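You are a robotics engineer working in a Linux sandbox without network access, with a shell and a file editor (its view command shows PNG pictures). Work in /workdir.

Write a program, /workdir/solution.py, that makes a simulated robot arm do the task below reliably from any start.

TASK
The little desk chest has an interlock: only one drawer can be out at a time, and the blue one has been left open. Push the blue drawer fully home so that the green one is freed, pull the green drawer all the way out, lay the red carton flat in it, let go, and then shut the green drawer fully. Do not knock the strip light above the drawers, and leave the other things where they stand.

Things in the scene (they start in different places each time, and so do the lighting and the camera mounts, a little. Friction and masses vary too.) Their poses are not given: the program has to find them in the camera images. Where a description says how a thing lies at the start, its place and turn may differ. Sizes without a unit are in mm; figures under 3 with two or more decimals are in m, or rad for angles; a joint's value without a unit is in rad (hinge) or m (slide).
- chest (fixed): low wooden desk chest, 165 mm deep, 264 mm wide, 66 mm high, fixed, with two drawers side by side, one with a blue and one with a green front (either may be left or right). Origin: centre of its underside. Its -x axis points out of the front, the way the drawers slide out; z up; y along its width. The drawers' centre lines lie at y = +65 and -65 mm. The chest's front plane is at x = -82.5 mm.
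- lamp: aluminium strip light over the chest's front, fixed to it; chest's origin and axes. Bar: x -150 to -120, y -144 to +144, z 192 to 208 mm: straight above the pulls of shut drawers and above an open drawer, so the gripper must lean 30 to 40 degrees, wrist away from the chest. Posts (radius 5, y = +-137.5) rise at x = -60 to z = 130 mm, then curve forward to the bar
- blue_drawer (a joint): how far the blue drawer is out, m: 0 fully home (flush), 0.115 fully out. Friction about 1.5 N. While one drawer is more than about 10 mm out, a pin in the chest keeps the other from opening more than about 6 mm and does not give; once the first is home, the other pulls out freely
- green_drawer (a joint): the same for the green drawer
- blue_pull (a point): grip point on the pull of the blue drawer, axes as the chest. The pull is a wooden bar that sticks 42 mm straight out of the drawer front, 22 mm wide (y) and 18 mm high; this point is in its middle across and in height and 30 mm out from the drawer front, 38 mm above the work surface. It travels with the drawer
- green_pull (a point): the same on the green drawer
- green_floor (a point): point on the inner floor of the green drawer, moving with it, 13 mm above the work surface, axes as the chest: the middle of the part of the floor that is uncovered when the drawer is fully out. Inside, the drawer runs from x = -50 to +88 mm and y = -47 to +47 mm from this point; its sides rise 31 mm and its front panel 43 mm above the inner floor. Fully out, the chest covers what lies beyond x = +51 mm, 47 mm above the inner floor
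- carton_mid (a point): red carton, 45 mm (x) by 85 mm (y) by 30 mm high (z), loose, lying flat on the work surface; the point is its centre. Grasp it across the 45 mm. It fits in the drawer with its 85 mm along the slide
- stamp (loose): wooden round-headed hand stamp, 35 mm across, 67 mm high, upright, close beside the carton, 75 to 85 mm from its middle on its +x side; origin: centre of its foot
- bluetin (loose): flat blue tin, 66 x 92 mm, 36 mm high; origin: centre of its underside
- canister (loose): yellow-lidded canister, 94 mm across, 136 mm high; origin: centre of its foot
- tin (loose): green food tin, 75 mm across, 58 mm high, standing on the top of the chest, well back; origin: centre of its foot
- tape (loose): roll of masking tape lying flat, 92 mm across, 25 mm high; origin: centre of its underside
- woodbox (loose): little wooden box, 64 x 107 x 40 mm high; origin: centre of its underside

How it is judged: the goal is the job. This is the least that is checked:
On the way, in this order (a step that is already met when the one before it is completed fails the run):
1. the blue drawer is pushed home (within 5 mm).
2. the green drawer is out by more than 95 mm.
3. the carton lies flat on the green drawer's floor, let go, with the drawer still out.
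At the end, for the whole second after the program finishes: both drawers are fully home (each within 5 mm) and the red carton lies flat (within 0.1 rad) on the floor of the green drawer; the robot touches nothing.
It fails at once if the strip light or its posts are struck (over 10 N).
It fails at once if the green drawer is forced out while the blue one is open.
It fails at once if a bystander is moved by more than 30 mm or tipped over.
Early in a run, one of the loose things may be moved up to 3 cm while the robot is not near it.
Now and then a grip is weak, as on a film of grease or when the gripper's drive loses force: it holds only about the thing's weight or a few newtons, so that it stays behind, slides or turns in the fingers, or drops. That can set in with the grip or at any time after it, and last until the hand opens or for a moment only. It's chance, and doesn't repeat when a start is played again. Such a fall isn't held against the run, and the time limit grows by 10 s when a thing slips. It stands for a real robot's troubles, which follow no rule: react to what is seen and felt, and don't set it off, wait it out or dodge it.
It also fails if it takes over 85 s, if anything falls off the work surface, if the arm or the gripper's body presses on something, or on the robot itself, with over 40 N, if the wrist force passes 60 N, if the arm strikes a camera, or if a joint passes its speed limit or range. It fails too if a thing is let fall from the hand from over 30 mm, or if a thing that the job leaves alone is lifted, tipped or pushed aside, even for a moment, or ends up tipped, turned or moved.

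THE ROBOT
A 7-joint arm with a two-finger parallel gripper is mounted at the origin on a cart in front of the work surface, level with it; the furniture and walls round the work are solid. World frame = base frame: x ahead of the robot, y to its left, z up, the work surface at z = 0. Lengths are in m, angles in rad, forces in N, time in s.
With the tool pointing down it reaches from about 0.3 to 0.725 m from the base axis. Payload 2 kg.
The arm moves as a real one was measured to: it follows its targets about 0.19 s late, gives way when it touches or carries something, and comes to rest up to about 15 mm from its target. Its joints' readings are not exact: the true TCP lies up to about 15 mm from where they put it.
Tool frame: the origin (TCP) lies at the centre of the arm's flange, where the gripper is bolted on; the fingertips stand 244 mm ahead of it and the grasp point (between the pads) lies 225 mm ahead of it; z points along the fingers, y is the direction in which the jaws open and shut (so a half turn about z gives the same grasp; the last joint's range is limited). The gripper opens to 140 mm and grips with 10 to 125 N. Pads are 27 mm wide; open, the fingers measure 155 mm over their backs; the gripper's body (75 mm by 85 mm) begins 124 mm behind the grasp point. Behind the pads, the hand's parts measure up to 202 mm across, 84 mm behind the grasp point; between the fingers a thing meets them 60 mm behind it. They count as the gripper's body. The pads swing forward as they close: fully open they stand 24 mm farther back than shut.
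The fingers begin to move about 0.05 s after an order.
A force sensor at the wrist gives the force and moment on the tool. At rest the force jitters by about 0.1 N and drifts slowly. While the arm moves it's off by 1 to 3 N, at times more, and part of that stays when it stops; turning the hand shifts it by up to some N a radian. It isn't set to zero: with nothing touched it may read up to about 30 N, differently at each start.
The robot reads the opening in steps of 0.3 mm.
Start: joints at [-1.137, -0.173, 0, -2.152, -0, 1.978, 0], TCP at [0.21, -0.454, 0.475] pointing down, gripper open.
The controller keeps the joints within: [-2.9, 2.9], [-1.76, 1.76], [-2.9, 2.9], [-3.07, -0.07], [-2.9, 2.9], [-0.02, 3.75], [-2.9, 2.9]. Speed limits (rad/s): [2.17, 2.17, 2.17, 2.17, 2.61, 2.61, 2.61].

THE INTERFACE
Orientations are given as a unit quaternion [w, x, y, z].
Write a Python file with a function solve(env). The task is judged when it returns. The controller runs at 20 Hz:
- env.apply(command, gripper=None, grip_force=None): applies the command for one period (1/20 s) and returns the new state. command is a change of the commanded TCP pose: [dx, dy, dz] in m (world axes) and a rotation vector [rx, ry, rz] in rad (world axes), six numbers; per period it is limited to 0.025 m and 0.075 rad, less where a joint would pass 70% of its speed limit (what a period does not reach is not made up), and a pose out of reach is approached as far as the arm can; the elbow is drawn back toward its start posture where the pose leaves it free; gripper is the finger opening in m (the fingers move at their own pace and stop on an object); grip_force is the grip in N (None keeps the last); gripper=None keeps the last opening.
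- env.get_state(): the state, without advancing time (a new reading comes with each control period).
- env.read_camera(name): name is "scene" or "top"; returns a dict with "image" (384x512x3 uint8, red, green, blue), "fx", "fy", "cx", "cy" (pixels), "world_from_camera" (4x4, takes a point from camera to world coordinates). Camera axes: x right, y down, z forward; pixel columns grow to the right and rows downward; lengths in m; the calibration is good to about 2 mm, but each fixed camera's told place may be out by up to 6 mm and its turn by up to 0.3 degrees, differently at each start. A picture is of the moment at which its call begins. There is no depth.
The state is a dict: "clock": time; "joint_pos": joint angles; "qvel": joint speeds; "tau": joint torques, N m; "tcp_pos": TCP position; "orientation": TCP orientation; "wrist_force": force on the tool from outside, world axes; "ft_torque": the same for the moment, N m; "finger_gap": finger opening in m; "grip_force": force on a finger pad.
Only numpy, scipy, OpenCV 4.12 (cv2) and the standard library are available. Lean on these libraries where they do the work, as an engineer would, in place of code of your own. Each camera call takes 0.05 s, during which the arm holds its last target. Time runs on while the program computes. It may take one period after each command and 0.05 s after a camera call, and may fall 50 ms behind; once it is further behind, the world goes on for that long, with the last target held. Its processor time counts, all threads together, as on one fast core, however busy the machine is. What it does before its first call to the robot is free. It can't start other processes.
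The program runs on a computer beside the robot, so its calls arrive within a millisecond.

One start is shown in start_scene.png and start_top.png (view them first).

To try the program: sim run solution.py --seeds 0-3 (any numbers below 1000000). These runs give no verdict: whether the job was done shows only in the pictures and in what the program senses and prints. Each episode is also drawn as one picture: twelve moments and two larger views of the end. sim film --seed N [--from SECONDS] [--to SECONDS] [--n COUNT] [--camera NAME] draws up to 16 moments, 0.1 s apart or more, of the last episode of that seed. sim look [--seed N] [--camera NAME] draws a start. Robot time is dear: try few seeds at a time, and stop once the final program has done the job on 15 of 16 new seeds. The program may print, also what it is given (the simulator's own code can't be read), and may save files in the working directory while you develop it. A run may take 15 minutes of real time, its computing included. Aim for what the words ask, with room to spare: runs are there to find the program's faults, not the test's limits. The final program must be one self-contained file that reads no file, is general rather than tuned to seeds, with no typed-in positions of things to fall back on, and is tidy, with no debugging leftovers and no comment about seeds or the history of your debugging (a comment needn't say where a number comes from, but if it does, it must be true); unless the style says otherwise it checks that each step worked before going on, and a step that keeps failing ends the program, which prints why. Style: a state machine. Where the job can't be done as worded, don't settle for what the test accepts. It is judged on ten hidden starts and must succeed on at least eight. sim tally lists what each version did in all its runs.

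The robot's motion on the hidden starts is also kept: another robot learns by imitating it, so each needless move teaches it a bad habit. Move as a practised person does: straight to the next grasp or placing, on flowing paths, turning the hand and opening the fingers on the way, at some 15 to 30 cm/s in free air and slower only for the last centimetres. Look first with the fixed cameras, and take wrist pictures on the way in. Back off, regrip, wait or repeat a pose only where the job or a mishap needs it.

View /workdir/start_scene.png

View /workdir/start_top.png

```bash
cd /workdir; ls -la; sim --help; sim run --help; sim look --help; sim film --help; nproc; python3 -V
```

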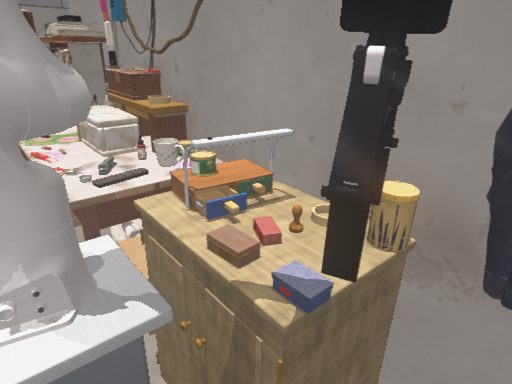

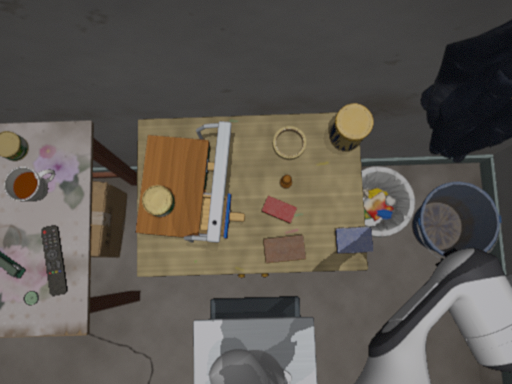

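```text
total 500
drwxr-xr-x  3 agent agent   4096 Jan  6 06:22 .
drwxr-xr-x 23 root  root    4096 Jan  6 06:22 ..
drwxr-xr-x  2 agent agent   4096 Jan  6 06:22 pics
-rw-r--r--  1 agent agent 248509 Jan  1  1970 start_scene.png
-rw-r--r--  1 agent agent 249457 Jan  1  1970 start_top.png
usage: sim [-h] {run,look,film,tally} ...

positional arguments:
  {run,look,film,tally}

options:
  -h, --help            show this help message and exit
usage: sim run [-h] [--seeds SEEDS] [--film] program

positional arguments:
  program

options:
  -h, --help     show this help message and exit
  --seeds SEEDS
  --film
usage: sim look [-h] [--seed SEED] [--camera CAMERA]

options:
  -h, --help       show this help message and exit
  --seed SEED
  --camera CAMERA
usage: sim film [-h] [--seed SEED] [--from START] [--to STOP] [--n N]
                [--camera CAMERA]

options:
  -h, --help       show this help message and exit
  --seed SEED
  --from START
  --to STOP
  --n N
  --camera CAMERA
4
Python 3.13.15
```

```bash
cd /workdir; mkdir -p d; cat > grab.py <<'E'
import numpy as np, pickle, time, os
def solve(env):
    s=env.get_state()
    c={n:env.read_camera(n) for n in("scene","top")}
    c2={n:env.read_camera(n) for n in("scene","top")}
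    k=len([f for f in os.listdir('/workdir/d') if f.startswith('g')])
    pickle.dump((s,c,c2),open('/workdir/d/g%d_%d.pkl'%(k,int(c['top']['world_from_camera'][0,3]*1e6)),'wb'))
    print(s)
    for n in c: print({k:v for k,v in c[n].items() if k!='image'})
E
sim run grab.py --seeds 0-1; ls d pics; sim tally
```

```text
seed 0: ran (1.5 s)
  peaks (forces smoothed over 0.04 s; joint_speed as a share of its limit): {'wrist_N': 0.06, 'joint_speed': 0.0}
  printed:
    {'clock': 0.0, 'joint_pos': array([-1.13700326e+00, -1.74140595e-01,  1.63290331e-04, -2.15094012e+00,
           -2.13353030e-07,  1.97857392e+00,  5.92226276e-06]), 'qvel': array([-0.0022896 , -0.00080476, -0.00172855,  0.00053572,  0.00105491,
            0.00302628,  0.0006442 ]), 'tau': array([ -0.04153749, -25.21346931,  -0.20608591,  23.67588994,
             0.65243277,   2.47619081,  -0.03562302]), 'tcp_pos': array([ 0.21025842, -0.45370535,  0.47584128]), 'orientation': array([ 4.89582533e-04,  8.42749991e-01, -5.38304436e-01,  7.40021651e-04]), 'wrist_force': array([  7.28175408,  13.97139114, -23.40053946]), 'ft_torque': array([ 0.42150716, -0.01957409,  0.11769727]), 'grip_force': 0.0, 'finger_gap': 0.139988}
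    {'fx': 343.3685501339013, 'fy': 343.3685501339013, 'cx': 259.2439090113923, 'cy': 193.5343790749296, 'world_from_camera': array([[ 0.74967936, -0.28481312,  0.59737956, -0.02490201],
           [-0.66112006, -0.28135664,  0.69552765, -0.60975847],
           [-0.0300187 , -0.91636234, -0.39922293,  0.40257785],
           [ 0.        ,  0.        ,  0.        ,  1.        ]])}
    {'fx': 500.7821880209141, 'fy': 500.7821880209141, 'cx': 247.6669927386783, 'cy': 189.225018008618, 'world_from_camera': array([[ 0.0026047 , -0.98565026,  0.16878028,  0.27728303],
           [-0.9999941 , -0.00294532, -0.00176781,  0.00386756],
           [ 0.00223956, -0.16877468, -0.98565212,  1.36529327],
           [ 0.        ,  0.        ,  0.        ,  1.        ]])}
seed 1: ran (1.5 s)
  peaks (forces smoothed over 0.04 s; joint_speed as a share of its limit): {'wrist_N': 0.06, 'joint_speed': 0.0}
  printed:
    {'clock': 0.0, 'joint_pos': array([-1.13699938e+00, -1.74137042e-01,  1.57883890e-04, -2.15094397e+00,
            8.81774874e-07,  1.97858417e+00, -1.74037245e-06]), 'qvel': array([-1.95828282e-03,  3.66624687e-05,  2.59412275e-03,  2.49577967e-03,
            1.33931265e-03,  1.30648575e-03,  1.29330804e-03]), 'tau': array([ -0.03826876, -25.18914688,  -0.19439323,  23.70484309,
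             0.67409889,   2.48553233,  -0.03600385]), 'tcp_pos': array([ 0.21025809, -0.45370649,  0.47583858]), 'orientation': array([ 4.89532268e-04,  8.42751546e-01, -5.38301999e-01,  7.41740190e-04]), 'wrist_force': array([  2.07390215, -13.33654651,  -6.03460995]), 'ft_torque': array([ 0.03000097, -0.00340811,  0.00237411]), 'grip_force': 0.0, 'finger_gap': 0.139988}
    {'fx': 343.3685501339013, 'fy': 343.3685501339013, 'cx': 259.2439090113923, 'cy': 193.5343790749296, 'world_from_camera': array([[ 0.74940263, -0.26714958,  0.60582737, -0.00873091],
           [-0.66210697, -0.29798126,  0.68762019, -0.59137363],
           [-0.00317224, -0.9164269 , -0.40018954,  0.40524699],
           [ 0.        ,  0.        ,  0.        ,  1.        ]])}
    {'fx': 500.7821880209141, 'fy': 500.7821880209141, 'cx': 247.6669927386783, 'cy': 189.225018008618, 'world_from_camera': array([[-0.01912181, -0.98931755,  0.14451693,  0.27705926],
           [-0.99980955,  0.01835689, -0.0066246 , -0.00682303],
           [ 0.00390095, -0.14461608, -0.98948015,  1.36080952],
           [ 0.        ,  0.        ,  0.        ,  1.        ]])}
2 run
d:
g0_277059.pkl
g1_277283.pkl

pics:
version 1, grab.py: 2 runs, on seeds 0-1; peak wrist force 0 N, highest fall 0 mm, largest shift of a thing to be left alone 0 mm
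The program as it stands hasn't run.
```

```bash
cd /workdir; rm d/*; sed -i '/print/d' grab.py; sed -i "s#^    k=len.*#    k=len(os.listdir('/workdir/d'))#" grab.py; for s in 0 1 2 3 4 5 6 7 8 9 10 11; do sim run grab.py --seeds $s >/dev/null; mv d/g*.pkl /tmp/s$s.pkl; done; mv /tmp/s*.pkl d/; ls d; sim look --seed 0; ls pics
cat > mont.py <<'E'
import pickle,cv2,numpy as np
for n in('top','scene'):
    ims=[pickle.load(open(f'd/s{i}.pkl','rb'))[1][n]['image'][...,::-1] for i in range(12)]
    cv2.imwrite(f'/tmp/{n}.png',np.vstack([np.hstack(ims[i:i+3]) for i in range(0,12,3)]))
E
python3 mont.py
```

View /tmp/top.png

View /tmp/scene.png

```text
s0.pkl
s1.pkl
s10.pkl
s11.pkl
s2.pkl
s3.pkl
s4.pkl
s5.pkl
s6.pkl
s7.pkl
s8.pkl
s9.pkl
picture: /workdir/pics/look_1.png
look_1.png
```

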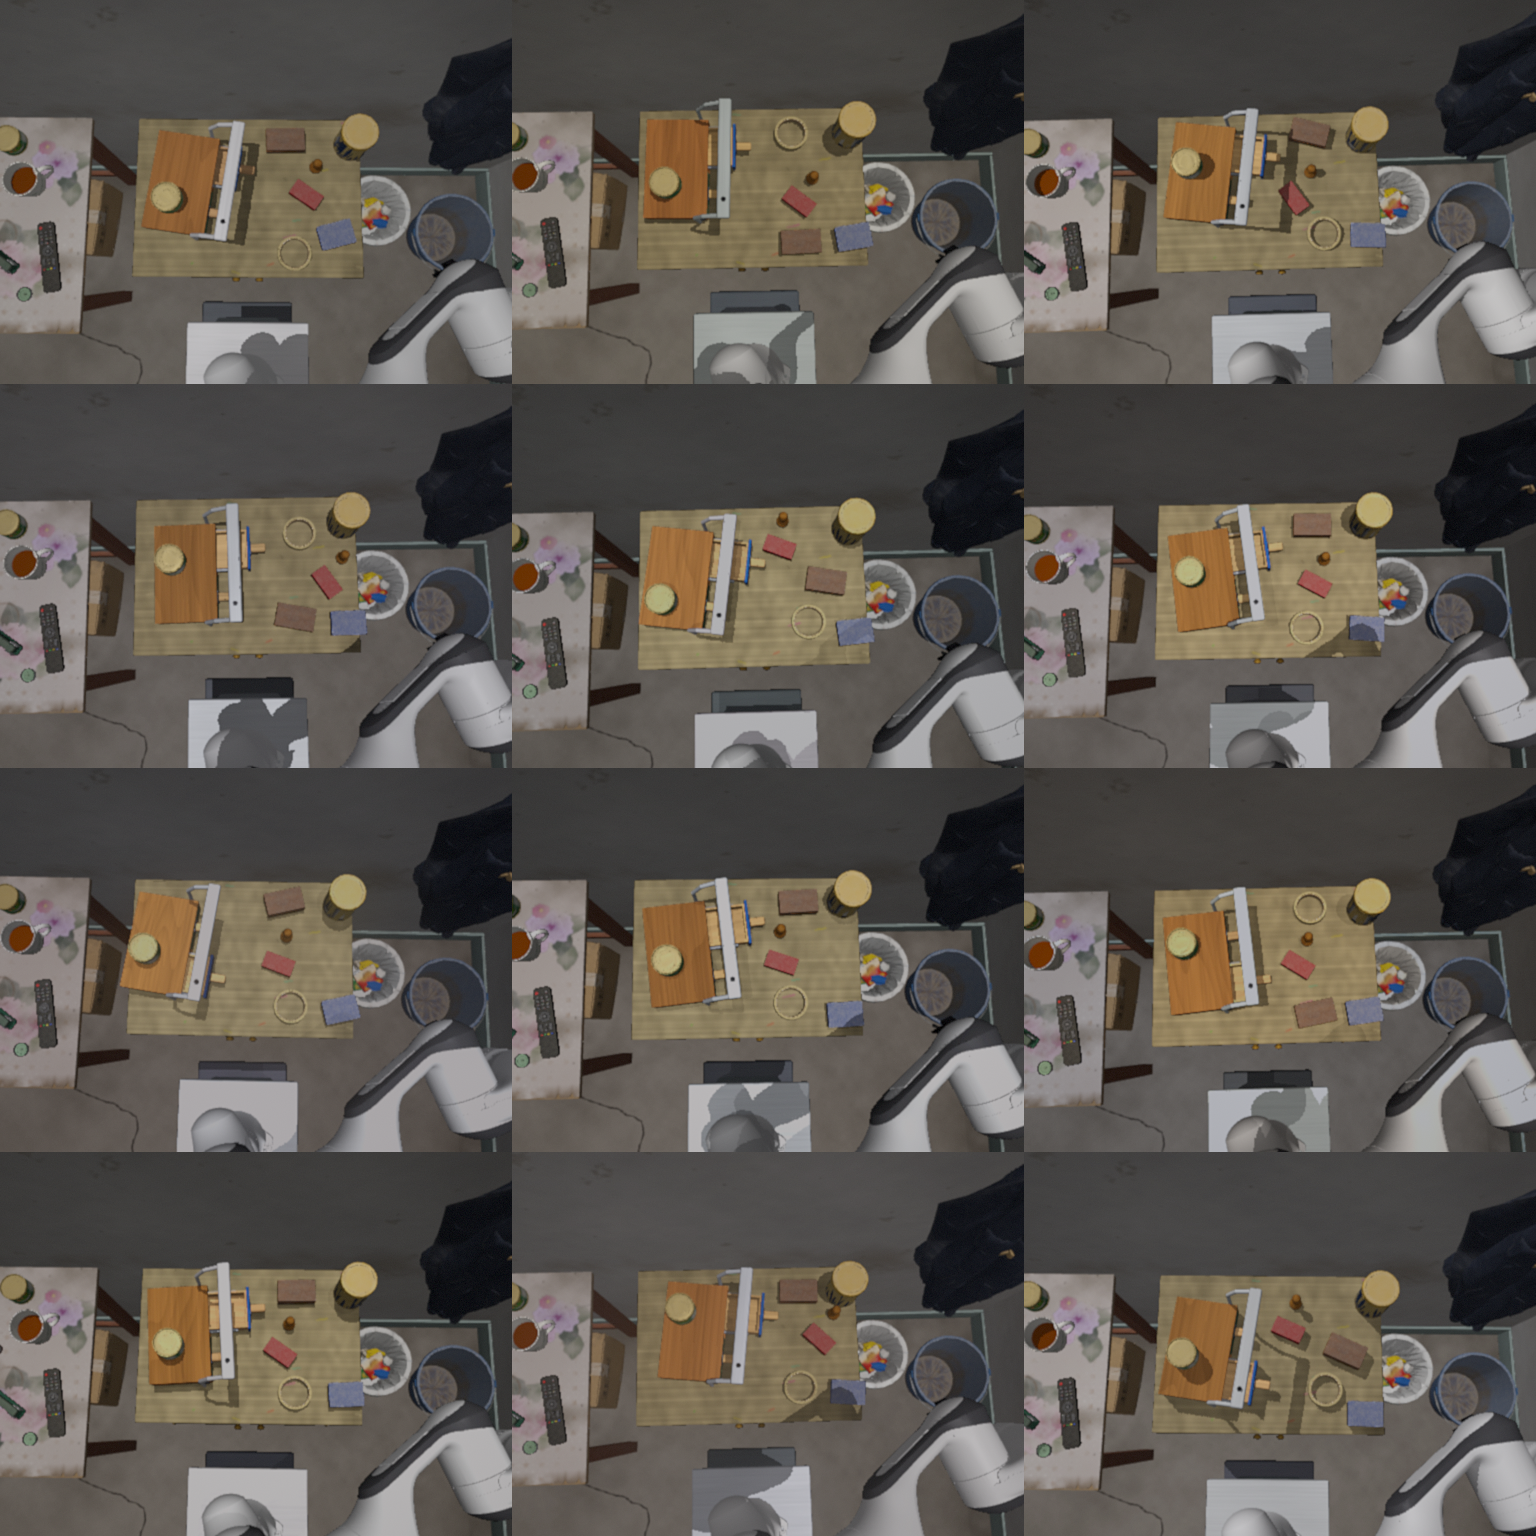

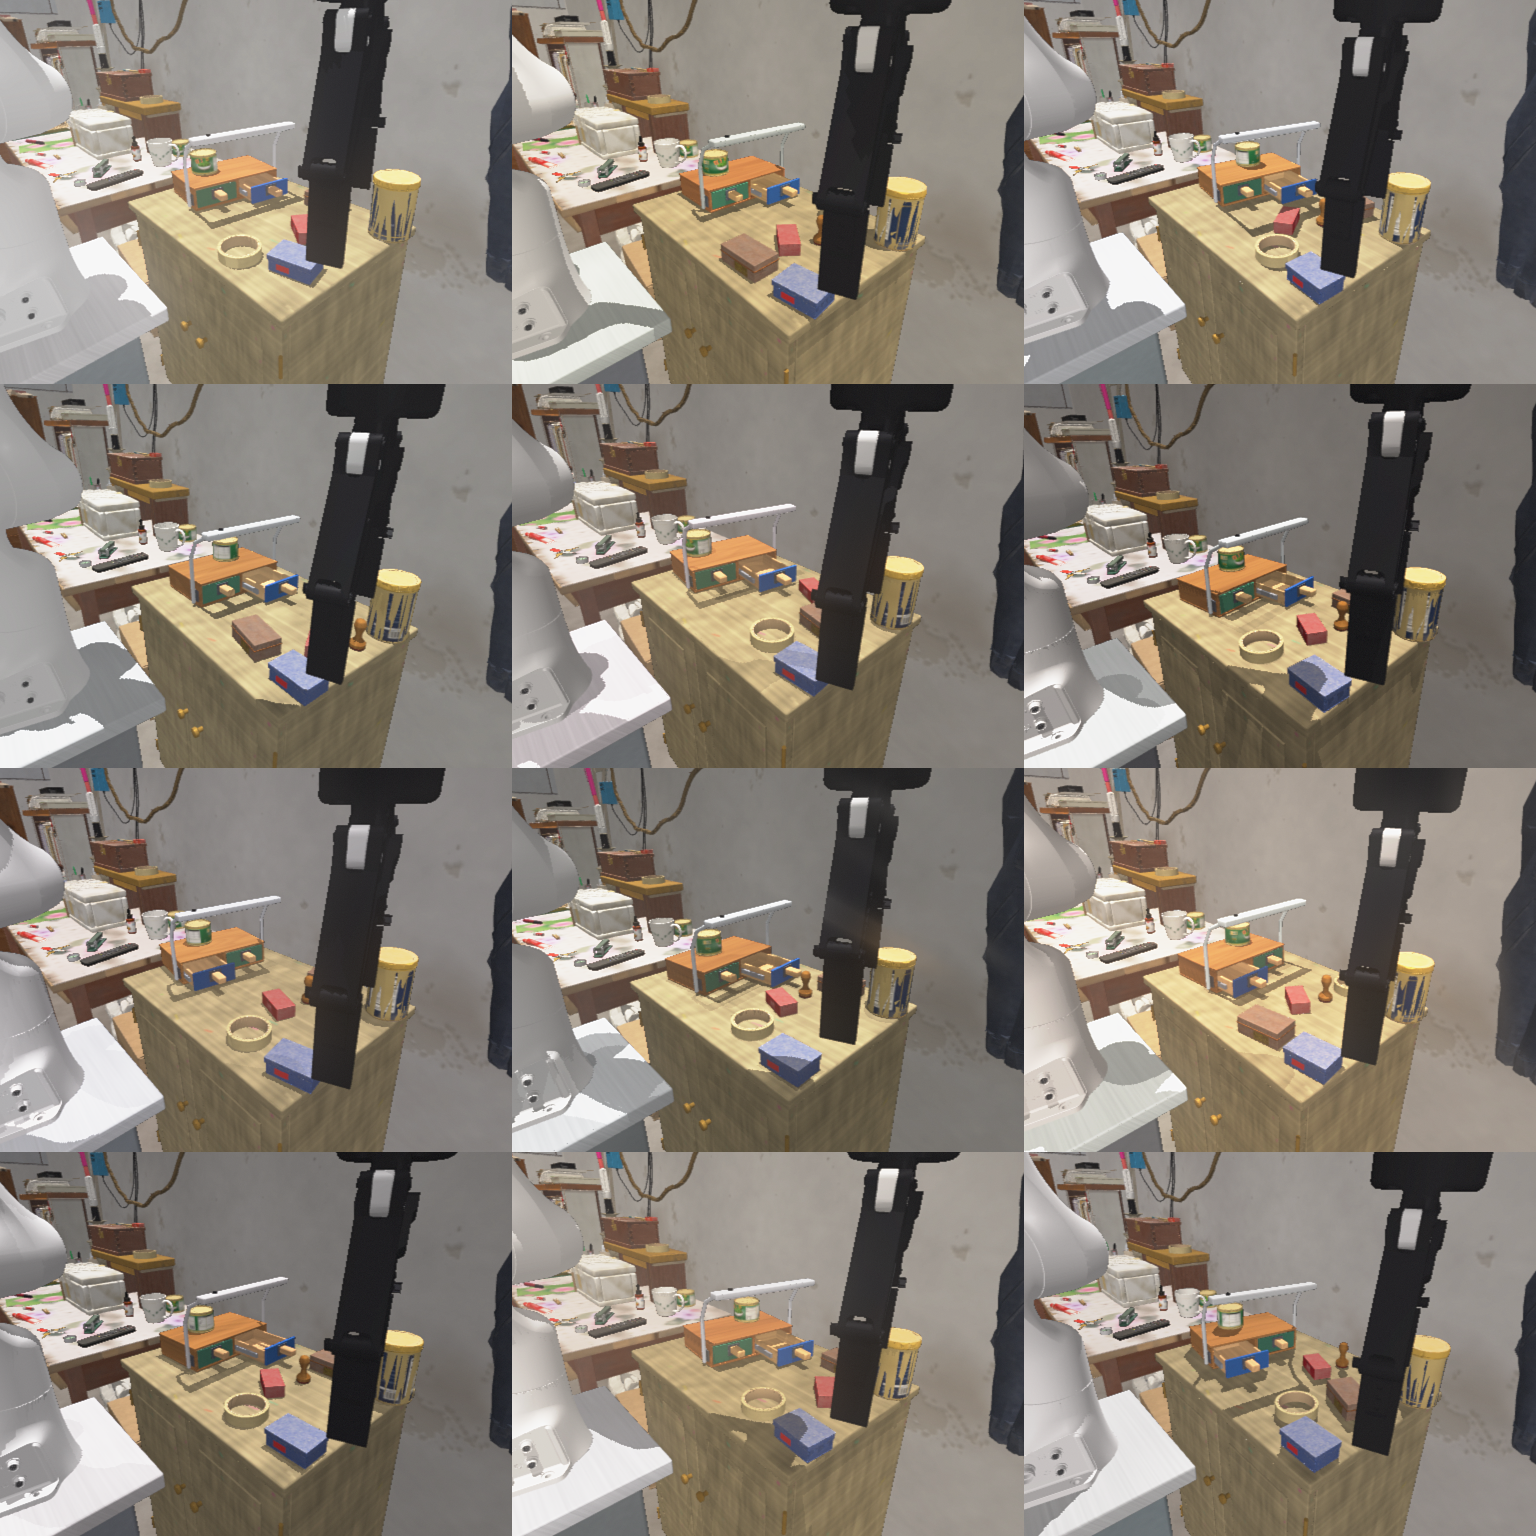

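```bash
cd /workdir; cat > zoom.py <<'E'
import pickle,cv2,numpy as np
ims=[]
for i in (0,7):
    c=pickle.load(open(f'd/s{i}.pkl','rb'))[1]
    a=c['top']['image'][100:290,110:380,::-1]; b=c['scene']['image'][110:300,130:400,::-1]
    ims.append(cv2.resize(np.hstack([a,b]),None,fx=3.6,fy=3.6,interpolation=cv2.INTER_CUBIC))
cv2.imwrite('/tmp/z.png',np.vstack(ims))
for i in range(12):
    s,c,c2=pickle.load(open(f'd/s{i}.pkl','rb'))
    print(c['top']['world_from_camera'][:3,3].round(3),c['scene']['world_from_camera'][:3,3].round(3),c['top']['fx'],np.std(c['top']['image'].astype(float)-c2['top']['image']))
E
python3 zoom.py; python3 -c "import matplotlib; print('mpl')"; python3 -c "import mujoco"
```

View /tmp/z.png

View /workdir/pics/look_1.png

```text
[0.277 0.004 1.365] [-0.025 -0.61   0.403] 500.7821880209141 1.3225794531934516
[ 0.277 -0.007  1.361] [-0.009 -0.591  0.405] 500.7821880209141 1.4088655577458087
[ 0.263 -0.014  1.39 ] [-0.03  -0.61   0.411] 500.7821880209141 1.371858331891373
[ 0.279 -0.015  1.385] [-0.02  -0.598  0.415] 500.7821880209141 1.365777421760241
[ 0.279 -0.009  1.357] [-0.014 -0.588  0.427] 500.7821880209141 1.4678548239121247
[ 0.254 -0.008  1.387] [-0.018 -0.582  0.404] 500.7821880209141 1.488280839397894
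[ 0.261 -0.027  1.388] [-0.007 -0.582  0.428] 500.7821880209141 1.4196013918479269
[0.278 0.002 1.358] [-0.039 -0.603  0.4  ] 500.7821880209141 1.468744895338463
[ 0.253 -0.002  1.379] [-0.04  -0.59   0.423] 500.7821880209141 1.4448034489682127
[ 0.251 -0.013  1.385] [-0.028 -0.578  0.403] 500.7821880209141 1.4473525019850446
[ 0.266 -0.012  1.391] [-0.038 -0.589  0.401] 500.7821880209141 1.3451880789338213
[ 0.255 -0.01   1.359] [-0.038 -0.586  0.423] 500.7821880209141 1.345118595980289
Traceback (most recent call last):
  File "<string>", line 1, in <module>
    import matplotlib; print('mpl')
    ^^^^^^^^^^^^^^^^^
ModuleNotFoundError: No module named 'matplotlib'
```

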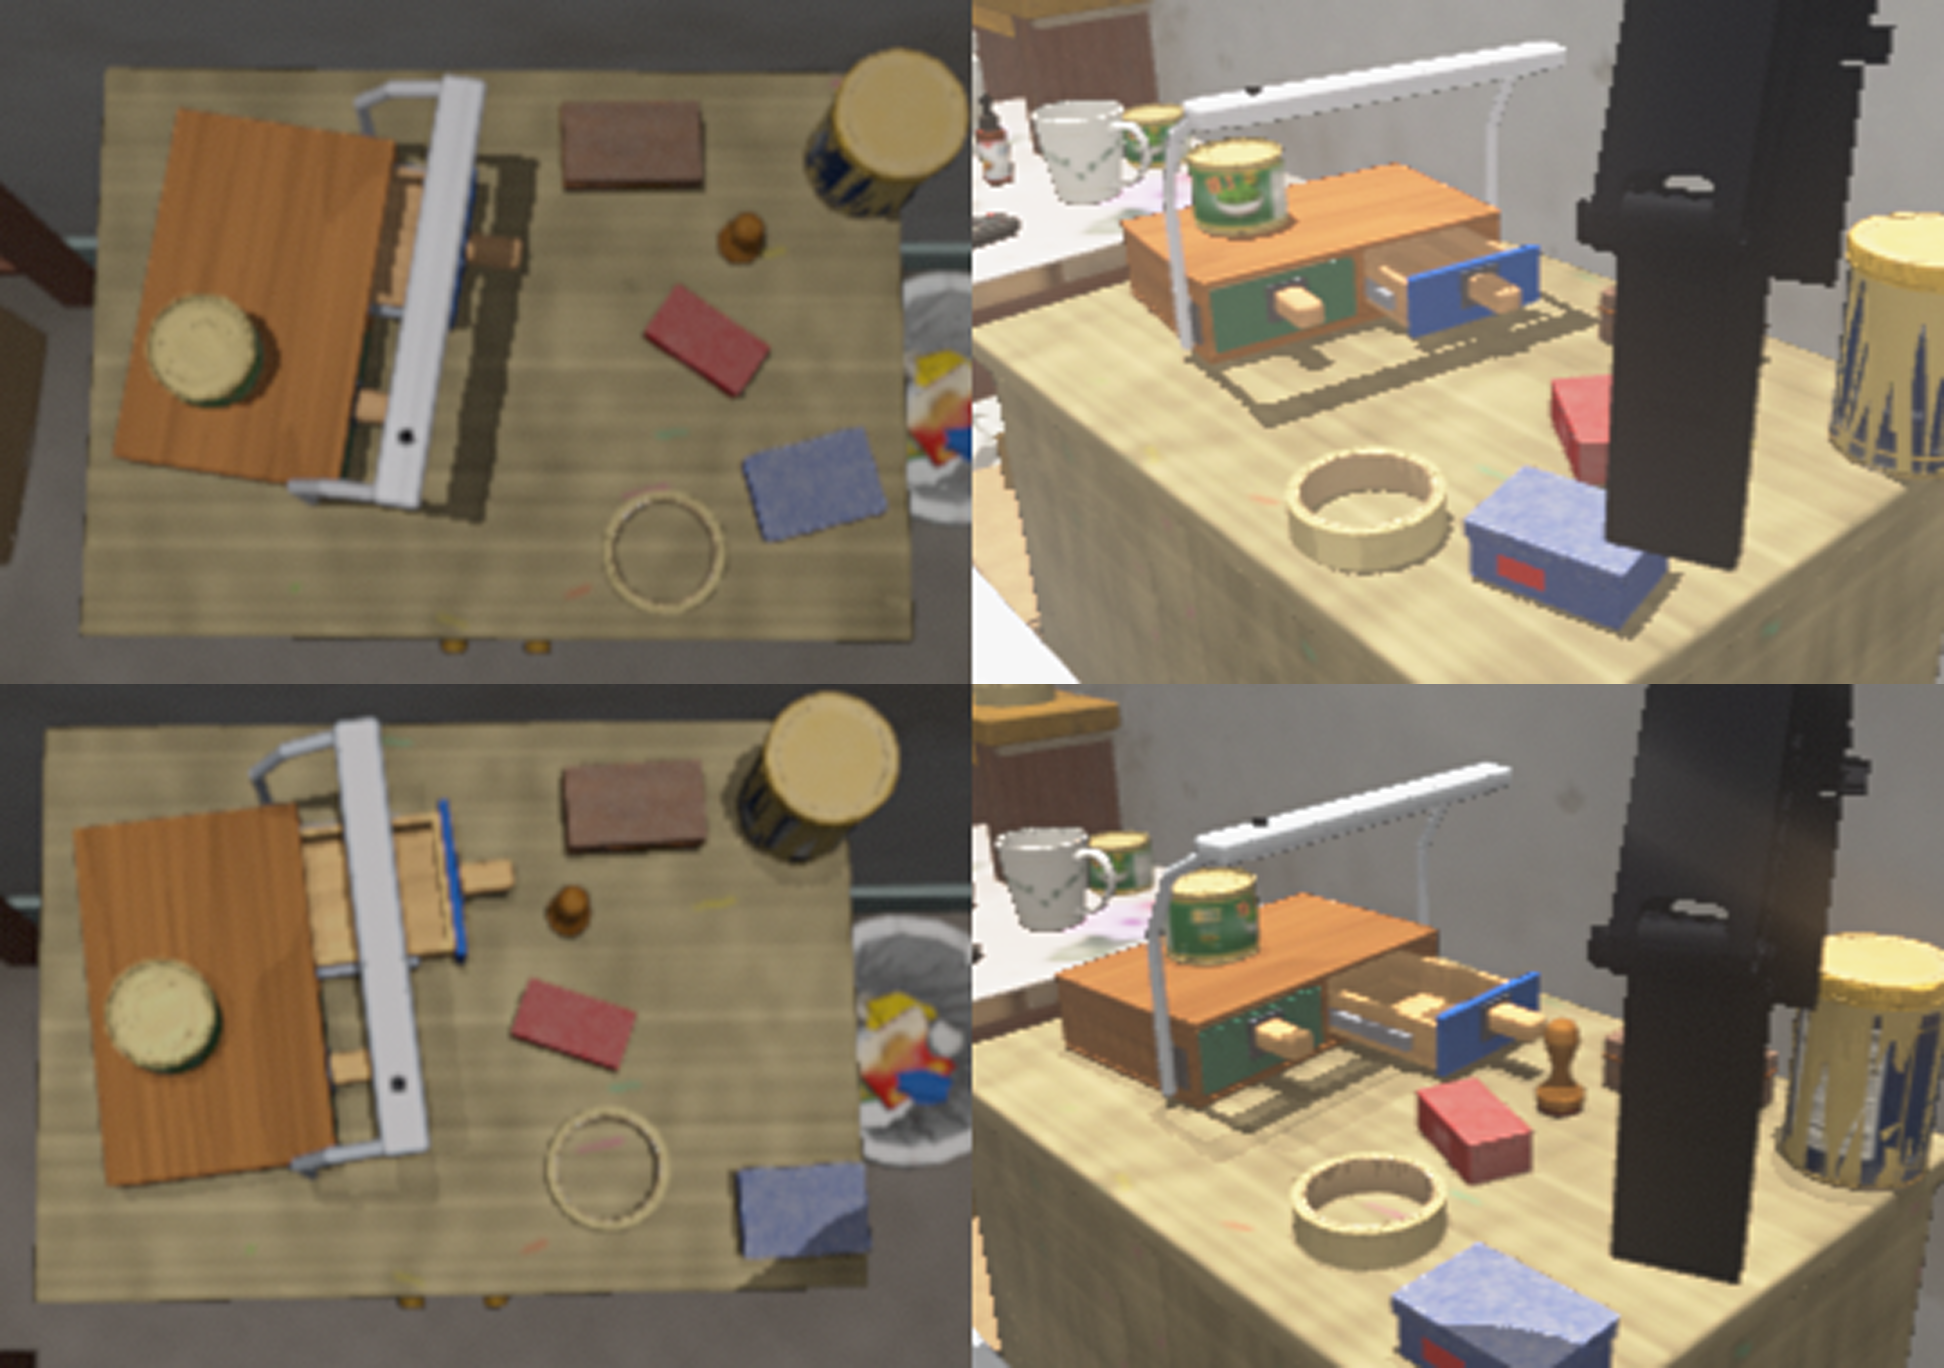

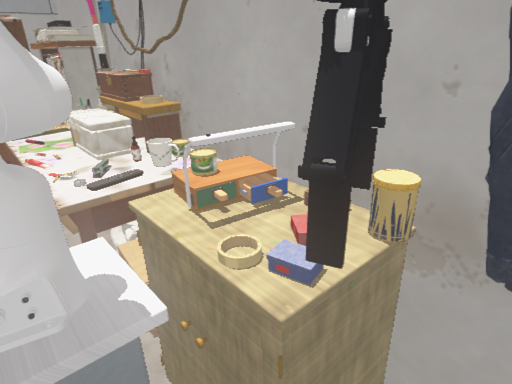

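```bash
cd /workdir; cat > p1.py <<'E'
import pickle,cv2,numpy as np
def plane(c,z,x0=0.25,x1=0.85,y0=-0.45,y1=0.42,r=0.002):
    T=np.linalg.inv(c['world_from_camera']);K=np.array([[c['fx'],0,c['cx']],[0,c['fy'],c['cy']],[0,0,1]])
    A=np.array([[0,-r,x1],[-r,0,y1],[0,0,z],[0,0,1]])
    H=K@T[:3]@A
    return cv2.warpPerspective(c['image'],H,(int((y1-y0)/r),int((x1-x0)/r)),flags=cv2.INTER_LINEAR|cv2.WARP_INVERSE_MAP)
out=[];o2=[]
for i in range(12):
    c=pickle.load(open(f'd/s{i}.pkl','rb'))[1]
    im=plane(c['top'],0.03); h=cv2.cvtColor(im,cv2.COLOR_RGB2HSV)
    out.append(im[...,::-1])
    hh=((h[...,0].astype(int)+15)%180).clip(0,50)*5
    v=cv2.applyColorMap(hh.astype(np.uint8),cv2.COLORMAP_JET); v[h[...,1]<70]=0
    o2.append(np.hstack([v,cv2.applyColorMap(h[...,1],cv2.COLORMAP_JET)]))
cv2.imwrite('/tmp/a.png',np.vstack([np.hstack(o2[i:i+2]) for i in range(0,12,2)]))
c=pickle.load(open(f'd/s7.pkl','rb'))[1]
for n,pts in (('top',dict(chest=(160,160),carton=(269,194),stamp=(268,160),stampf=(266,167),box=(285,133),table=(240,220),pull=(245,153),blue=(236,160),can=(340,120),lamp=(215,160))),('scene',dict(chest=(190,195),carton=(268,228),cartons=(278,245),stamp=(293,207),blue=(265,212),green=(200,213),finger=(328,250),pull=(280,203)))):
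    h=cv2.cvtColor(c[n]['image'],cv2.COLOR_RGB2HSV)
    for k,(u,v) in pts.items(): print(n,k,c[n]['image'][v,u],h[v,u])
E
python3 p1.py
```

View /tmp/a.png

```text
top chest [149 100  54] [ 15 163 149]
top carton [147  83  81] [  1 114 147]
top stamp [135  92  37] [ 17 185 135]
top stampf [79 50 18] [ 16 197  79]
top box [117  95  80] [ 12  81 117]
top table [135 123  93] [ 21  79 135]
top pull [186 153 105] [ 18 111 186]
top blue [ 42  90 157] [108 187 157]
top can [180 158 107] [ 21 103 180]
top lamp [187 185 186] [165   3 187]
scene chest [218 150  90] [ 14 150 218]
scene carton [232 137 127] [  3 115 232]
scene cartons [111  69  64] [  3 108 111]
scene stamp [153 106  60] [ 15 155 153]
scene blue [ 61  73 104] [112 105 104]
scene green [67 85 69] [63 54 85]
scene finger [45 42 36] [20 51 45]
scene pull [218 168 114] [ 16 122 218]
```

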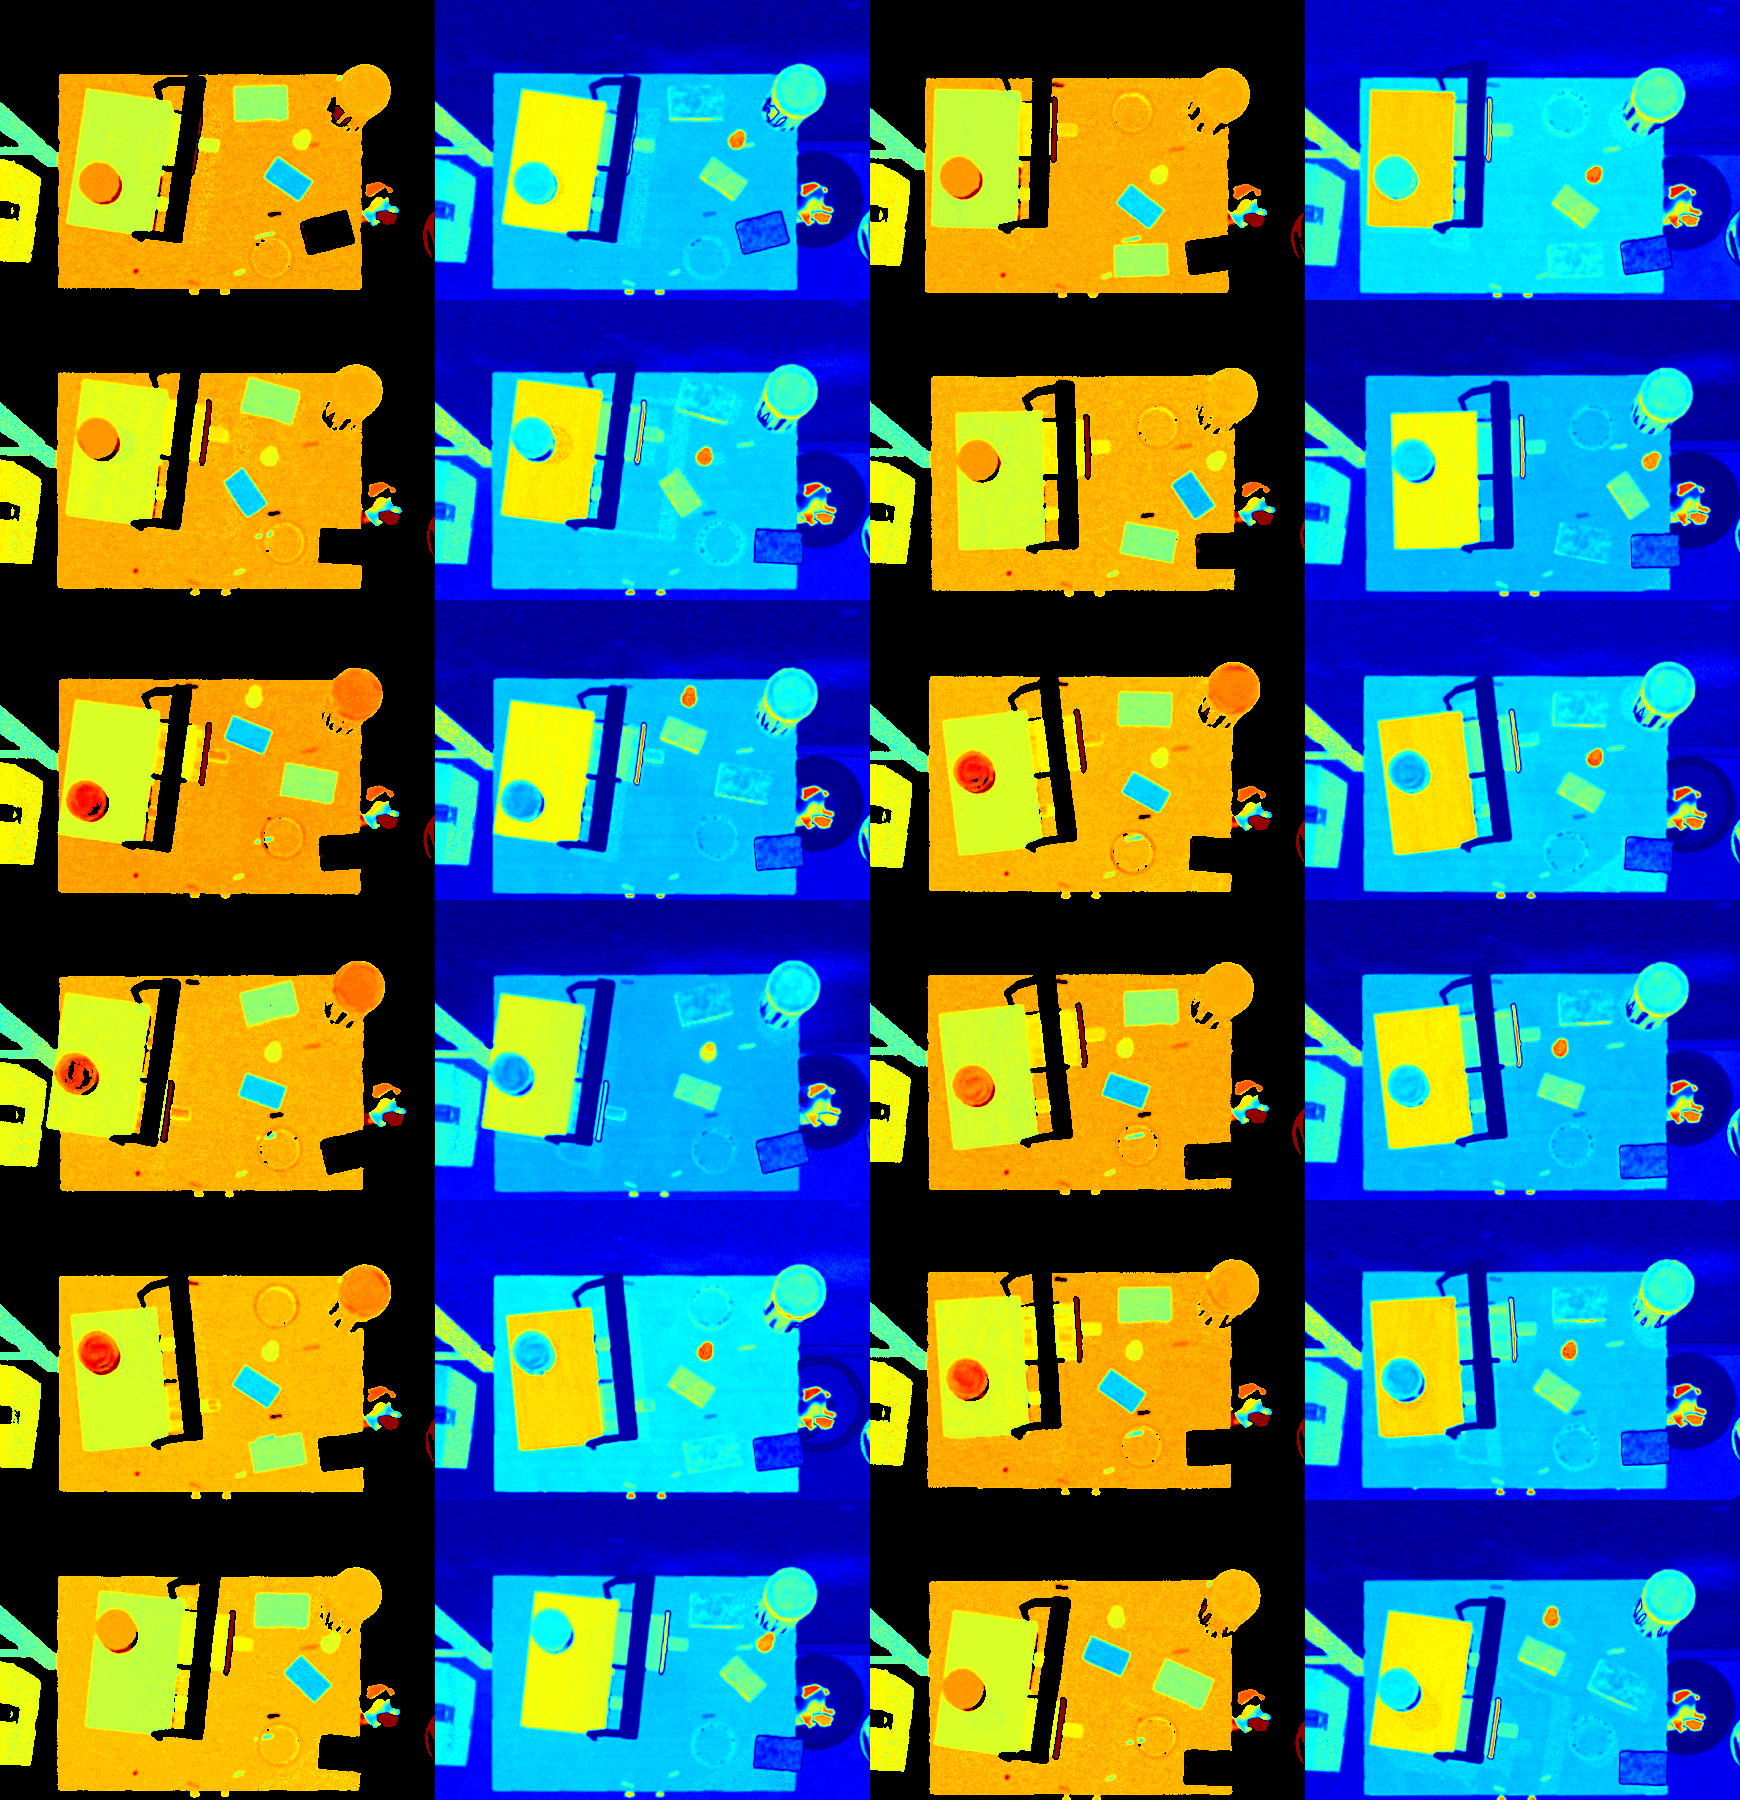

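```bash
cd /workdir; cat > vis.py <<'E'
import itertools

import cv2
import numpy as np
from scipy.optimize import least_squares
from scipy.spatial.transform import Rotation

cv2.setNumThreads(1)

CHEST = np.array([0.165, 0.264, 0.066])
FRONT = -0.0825
DRAWER_Y = 0.065
TRAVEL = 0.115
LAMP = (np.array([-0.150, -0.144, 0.192]), np.array([-0.120, 0.144, 0.208]))
CARTON = np.array([0.085, 0.045, 0.030])

class Frame:
    def __init__(self, origin, rot):
        self.p, self.R = np.asarray(origin, float), rot
    @classmethod
    def upright(cls, origin, yaw):
        c,s=np.cos(yaw),np.sin(yaw)
        return cls(origin, np.array([[c,-s,0],[s,c,0],[0,0,1.]]))
    def to_world(self, local):
        return np.asarray(local) @ self.R.T + self.p
    def to_local(self, world):
        return (np.asarray(world) - self.p) @ self.R

class View:
    def __init__(self, shot, shift=0.0):
        self.rgb = shot["image"]
        pose = shot["world_from_camera"]
        self.R, self.eye = pose[:3, :3], pose[:3, 3] + shift
        self.f = np.array([shot["fx"], shot["fy"]])
        self.c = np.array([shot["cx"], shot["cy"]])
    def project(self, points):
        cam = (points - self.eye) @ self.R
        return cam[..., :2] / cam[..., 2:] * self.f + self.c
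    def on_plane(self, pixels, z):
        xy = (np.asarray(pixels, float) - self.c) / self.f
        rays = xy @ self.R[:, :2].T + self.R[:, 2]
        return self.eye + rays * (z - self.eye[2]) / rays[..., 2:]
    def sample(self, pixels):
        uv = pixels.astype(np.float32).reshape(-1, pixels.shape[-2], 2)
        out = cv2.remap(self.rgb, uv, None, cv2.INTER_LINEAR, borderMode=cv2.BORDER_REPLICATE)
        return out.reshape(pixels.shape[:-1] + (3,)).astype(float)
    def colours(self, points):
        return self.sample(self.project(points))

def blobs(mask):
    cs, _ = cv2.findContours(mask.astype(np.uint8), cv2.RETR_EXTERNAL, cv2.CHAIN_APPROX_NONE)
    return sorted((c[:, 0] for c in cs if len(c) > 8), key=cv2.contourArea, reverse=True)

def rectangle(view, contour, z):
    pts = view.on_plane(contour, z)[:, :2].astype(np.float32)
    centre, (a, b), deg = cv2.minAreaRect(pts)
    return np.array(centre), max(a, b), min(a, b), np.radians(deg) + (np.pi / 2 if b > a else 0)

def outline(polygon, step=0.006, trim=0.004):
    """points and tangents along closed polygon"""
    P,T=[],[]
    for a, b in zip(polygon, np.roll(polygon, -1, 0)):
        L=np.linalg.norm(b-a); t=(b-a)/L
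        s=np.linspace(trim,L-trim,max(2,int(L/step)))
        P.append(a+s[:,None]*t); T.append(np.tile(t,(len(s),1)))
    return np.vstack(P),np.vstack(T)

def corners(lo,hi):
    return np.array(list(itertools.product(*zip(lo,hi))))

def silhouette(view, frame, pts):
    uv=view.project(frame.to_world(pts)).astype(np.float32)
    return pts[cv2.convexHull(uv,returnPoints=False)[:,0]]

def find_edges(view, frame, polygon, feature, radius, floor, step=0.006):
    pts,tan=outline(polygon,step)
    uv=view.project(frame.to_world(pts))
    t=view.project(frame.to_world(pts+0.001*tan))-uv
    n=t[:,::-1]*[1,-1]/np.linalg.norm(t,axis=1,keepdims=True)
    n*=np.sign(np.sum(n*(uv-uv.mean(0)),1))[:,None]
    s=np.arange(-radius-1,radius+1.01,0.5)
    prof=feature(view.sample(uv[:,None]+s[:,None]*n[:,None]))
    drop=prof[:,:-3]-prof[:,3:]
    sm=(s[:-3]+s[3:])/2
    k=np.clip(drop.argmax(1),1,len(sm)-2); i=np.arange(len(k))
    a,b,c=drop[i,k-1],drop[i,k],drop[i,k+1]
    ok=(b>floor)&(b>=a)&(b>=c)
    off=sm[k]+0.25*(a-c)/np.minimum(a-2*b+c,-1e-6)
    return pts[ok],(uv+off[:,None]*n)[ok],n[ok]

def orange(c): return 2*c[...,0]-c[...,1]-c[...,2]
def white(c): return c[...,2]
def red(c): return c[...,0]-c[...,1]

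def locate_chest(shots):
    views={n:View(s) for n,s in shots.items()}
    top=views['top']
    hsv=cv2.cvtColor(top.rgb,cv2.COLOR_RGB2HSV)
    mask=cv2.morphologyEx(cv2.inRange(hsv,(8,135,85),(19,255,255)),cv2.MORPH_OPEN,np.ones((5,5),np.uint8))
    rects=[rectangle(top,c,CHEST[2]) for c in blobs(mask)[:4]]
    centre,a,b,ang=min(rects,key=lambda r:abs(r[1]-CHEST[1])+abs(r[2]-CHEST[0]))
    bar=np.linspace([-0.135,-0.13,0.208],[-0.135,0.13,0.208],30)
    yaw=max((ang+np.pi/2,ang-np.pi/2),key=lambda y:white(top.colours(Frame.upright([*centre,0],y).to_world(bar))).mean())
    lid=corners([FRONT,-0.132,0.066],[-FRONT,0.132,0.066])[[0,2,6,4]]
    x=np.r_[centre,yaw,np.zeros(6)]
    for radius in (8,4,2.5):
        fr=Frame.upright([*x[:2],0],x[2]); obs=[]
        for j,n in enumerate(shots):
            v=View(shots[n],x[3+3*j:6+3*j])
            e=[find_edges(v,fr,lid,orange,radius,20),find_edges(v,fr,silhouette(v,fr,corners(*LAMP)),white,radius,25)]
            obs.append([np.vstack(k) for k in zip(*e)])
        def res(x):
            fr=Frame.upright([*x[:2],0],x[2])
            r=[np.sum((views[n].project(fr.to_world(p)-x[3+3*j:6+3*j])-uv)*nn,1) for j,(n,(p,uv,nn)) in enumerate(zip(shots,obs))]
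            return np.concatenate(r+[x[3:]/0.004*0.7])
        sol=least_squares(res,x,loss='soft_l1',f_scale=0.5,x_scale=0.01,max_nfev=12)
        x=sol.x
    return x,obs,sol.fun,(a,b)
E
cat > t1.py <<'E'
from vis import *
import pickle,time
rows=[]
for i in range(12):
    c=pickle.load(open(f'd/s{i}.pkl','rb'))[1]
    t=time.time();x,obs,f,ab=locate_chest(c);t=time.time()-t
    print(i,x[:2].round(4),np.degrees(x[2]).round(1),(x[3:]*1000).round(1),len(f),np.median(abs(f)).round(2),np.round(ab,3),round(t,3))
    fr=Frame.upright([*x[:2],0],x[2]);ims=[]
    for j,n in enumerate(c):
        v=View(c[n],x[3+3*j:6+3*j]);S=5
        im=cv2.resize(v.rgb[...,::-1],None,fx=S,fy=S,interpolation=cv2.INTER_CUBIC)
        P=lambda uv:tuple(((uv+.5)*S).astype(int))
        for uv in obs[j][1]: cv2.circle(im,P(uv),1,(0,0,255),-1)
        for lo,hi in (LAMP,([FRONT,-.132,0],[-FRONT,.132,.066]),([FRONT-.042,-.076,.029],[FRONT,-.054,.047]),([FRONT-.042,.054,.029],[FRONT,.076,.047])):
            C=corners(lo,hi);U=v.project(fr.to_world(C))
            for a in range(8):
                for b in (1,2,4):
                    if not a&b: cv2.line(im,P(U[a]),P(U[a|b]),(0,255,0),1)
        u,w=P(v.project(fr.to_world([-.05,0,.09])));ims.append(im[w-350:w+350,u-400:u+400])
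    rows.append(np.hstack(ims))
cv2.imwrite('/tmp/a.png',np.vstack([rows[1],rows[6]]))
E
python3 t1.py
```

View /tmp/a.png

```text
0 [0.5168 0.1751] 81.5 [ 3.5  4.2 -5.  -3.5 -4.2  5.2] 458 0.2 [0.263 0.166] 0.11
1 [0.5307 0.1974] 88.8 [-1.8  7.1 -0.1  1.8 -7.1  7.4] 444 0.24 [0.262 0.164] 0.095
2 [0.5336 0.1815] 82.9 [ 5.8  2.4 -0.7 -5.8 -2.4  4.2] 450 0.25 [0.265 0.166] 0.077
3 [0.484  0.1569] 91.8 [ 2.5  0.2  1.5 -2.5 -0.2  8. ] 433 0.19 [0.263 0.162] 0.084
4 [0.5001 0.1971] 82.6 [ 2.1  3.1 -1.9 -2.1 -3.1 13.1] 454 0.21 [0.262 0.164] 0.067
5 [0.4798 0.1693] 97.2 [ 1.7  3.  -0.1 -1.7 -3.  12.1] 429 0.16 [0.264 0.165] 0.09
6 [0.5105 0.2176] 81.8 [ 1.8  2.1 -4.7 -1.8 -2.1  5. ] 449 0.25 [0.264 0.164] 0.09
7 [0.4905 0.1792] 96.4 [ 1.5  1.1  2.1 -1.5 -1.1  6.5] 432 0.15 [0.264 0.165] 0.075
8 [0.4855 0.1721] 95.5 [ 1.9  5.1 -3.9 -1.9 -5.1  4.1] 463 0.17 [0.266 0.167] 0.075
9 [0.5067 0.1912] 94.0 [ 5.8  1.5 -3.6 -5.8 -1.5  7.3] 428 0.2 [0.263 0.165] 0.078
10 [0.5182 0.1449] 84.0 [ 0.7  3.  -5.1 -0.7 -3.   5.1] 445 0.21 [0.263 0.164] 0.087
11 [0.4809 0.1853] 81.9 [-0.5  1.   3.5  0.5 -1.  12.5] 449 0.25 [0.263 0.164] 0.078
```

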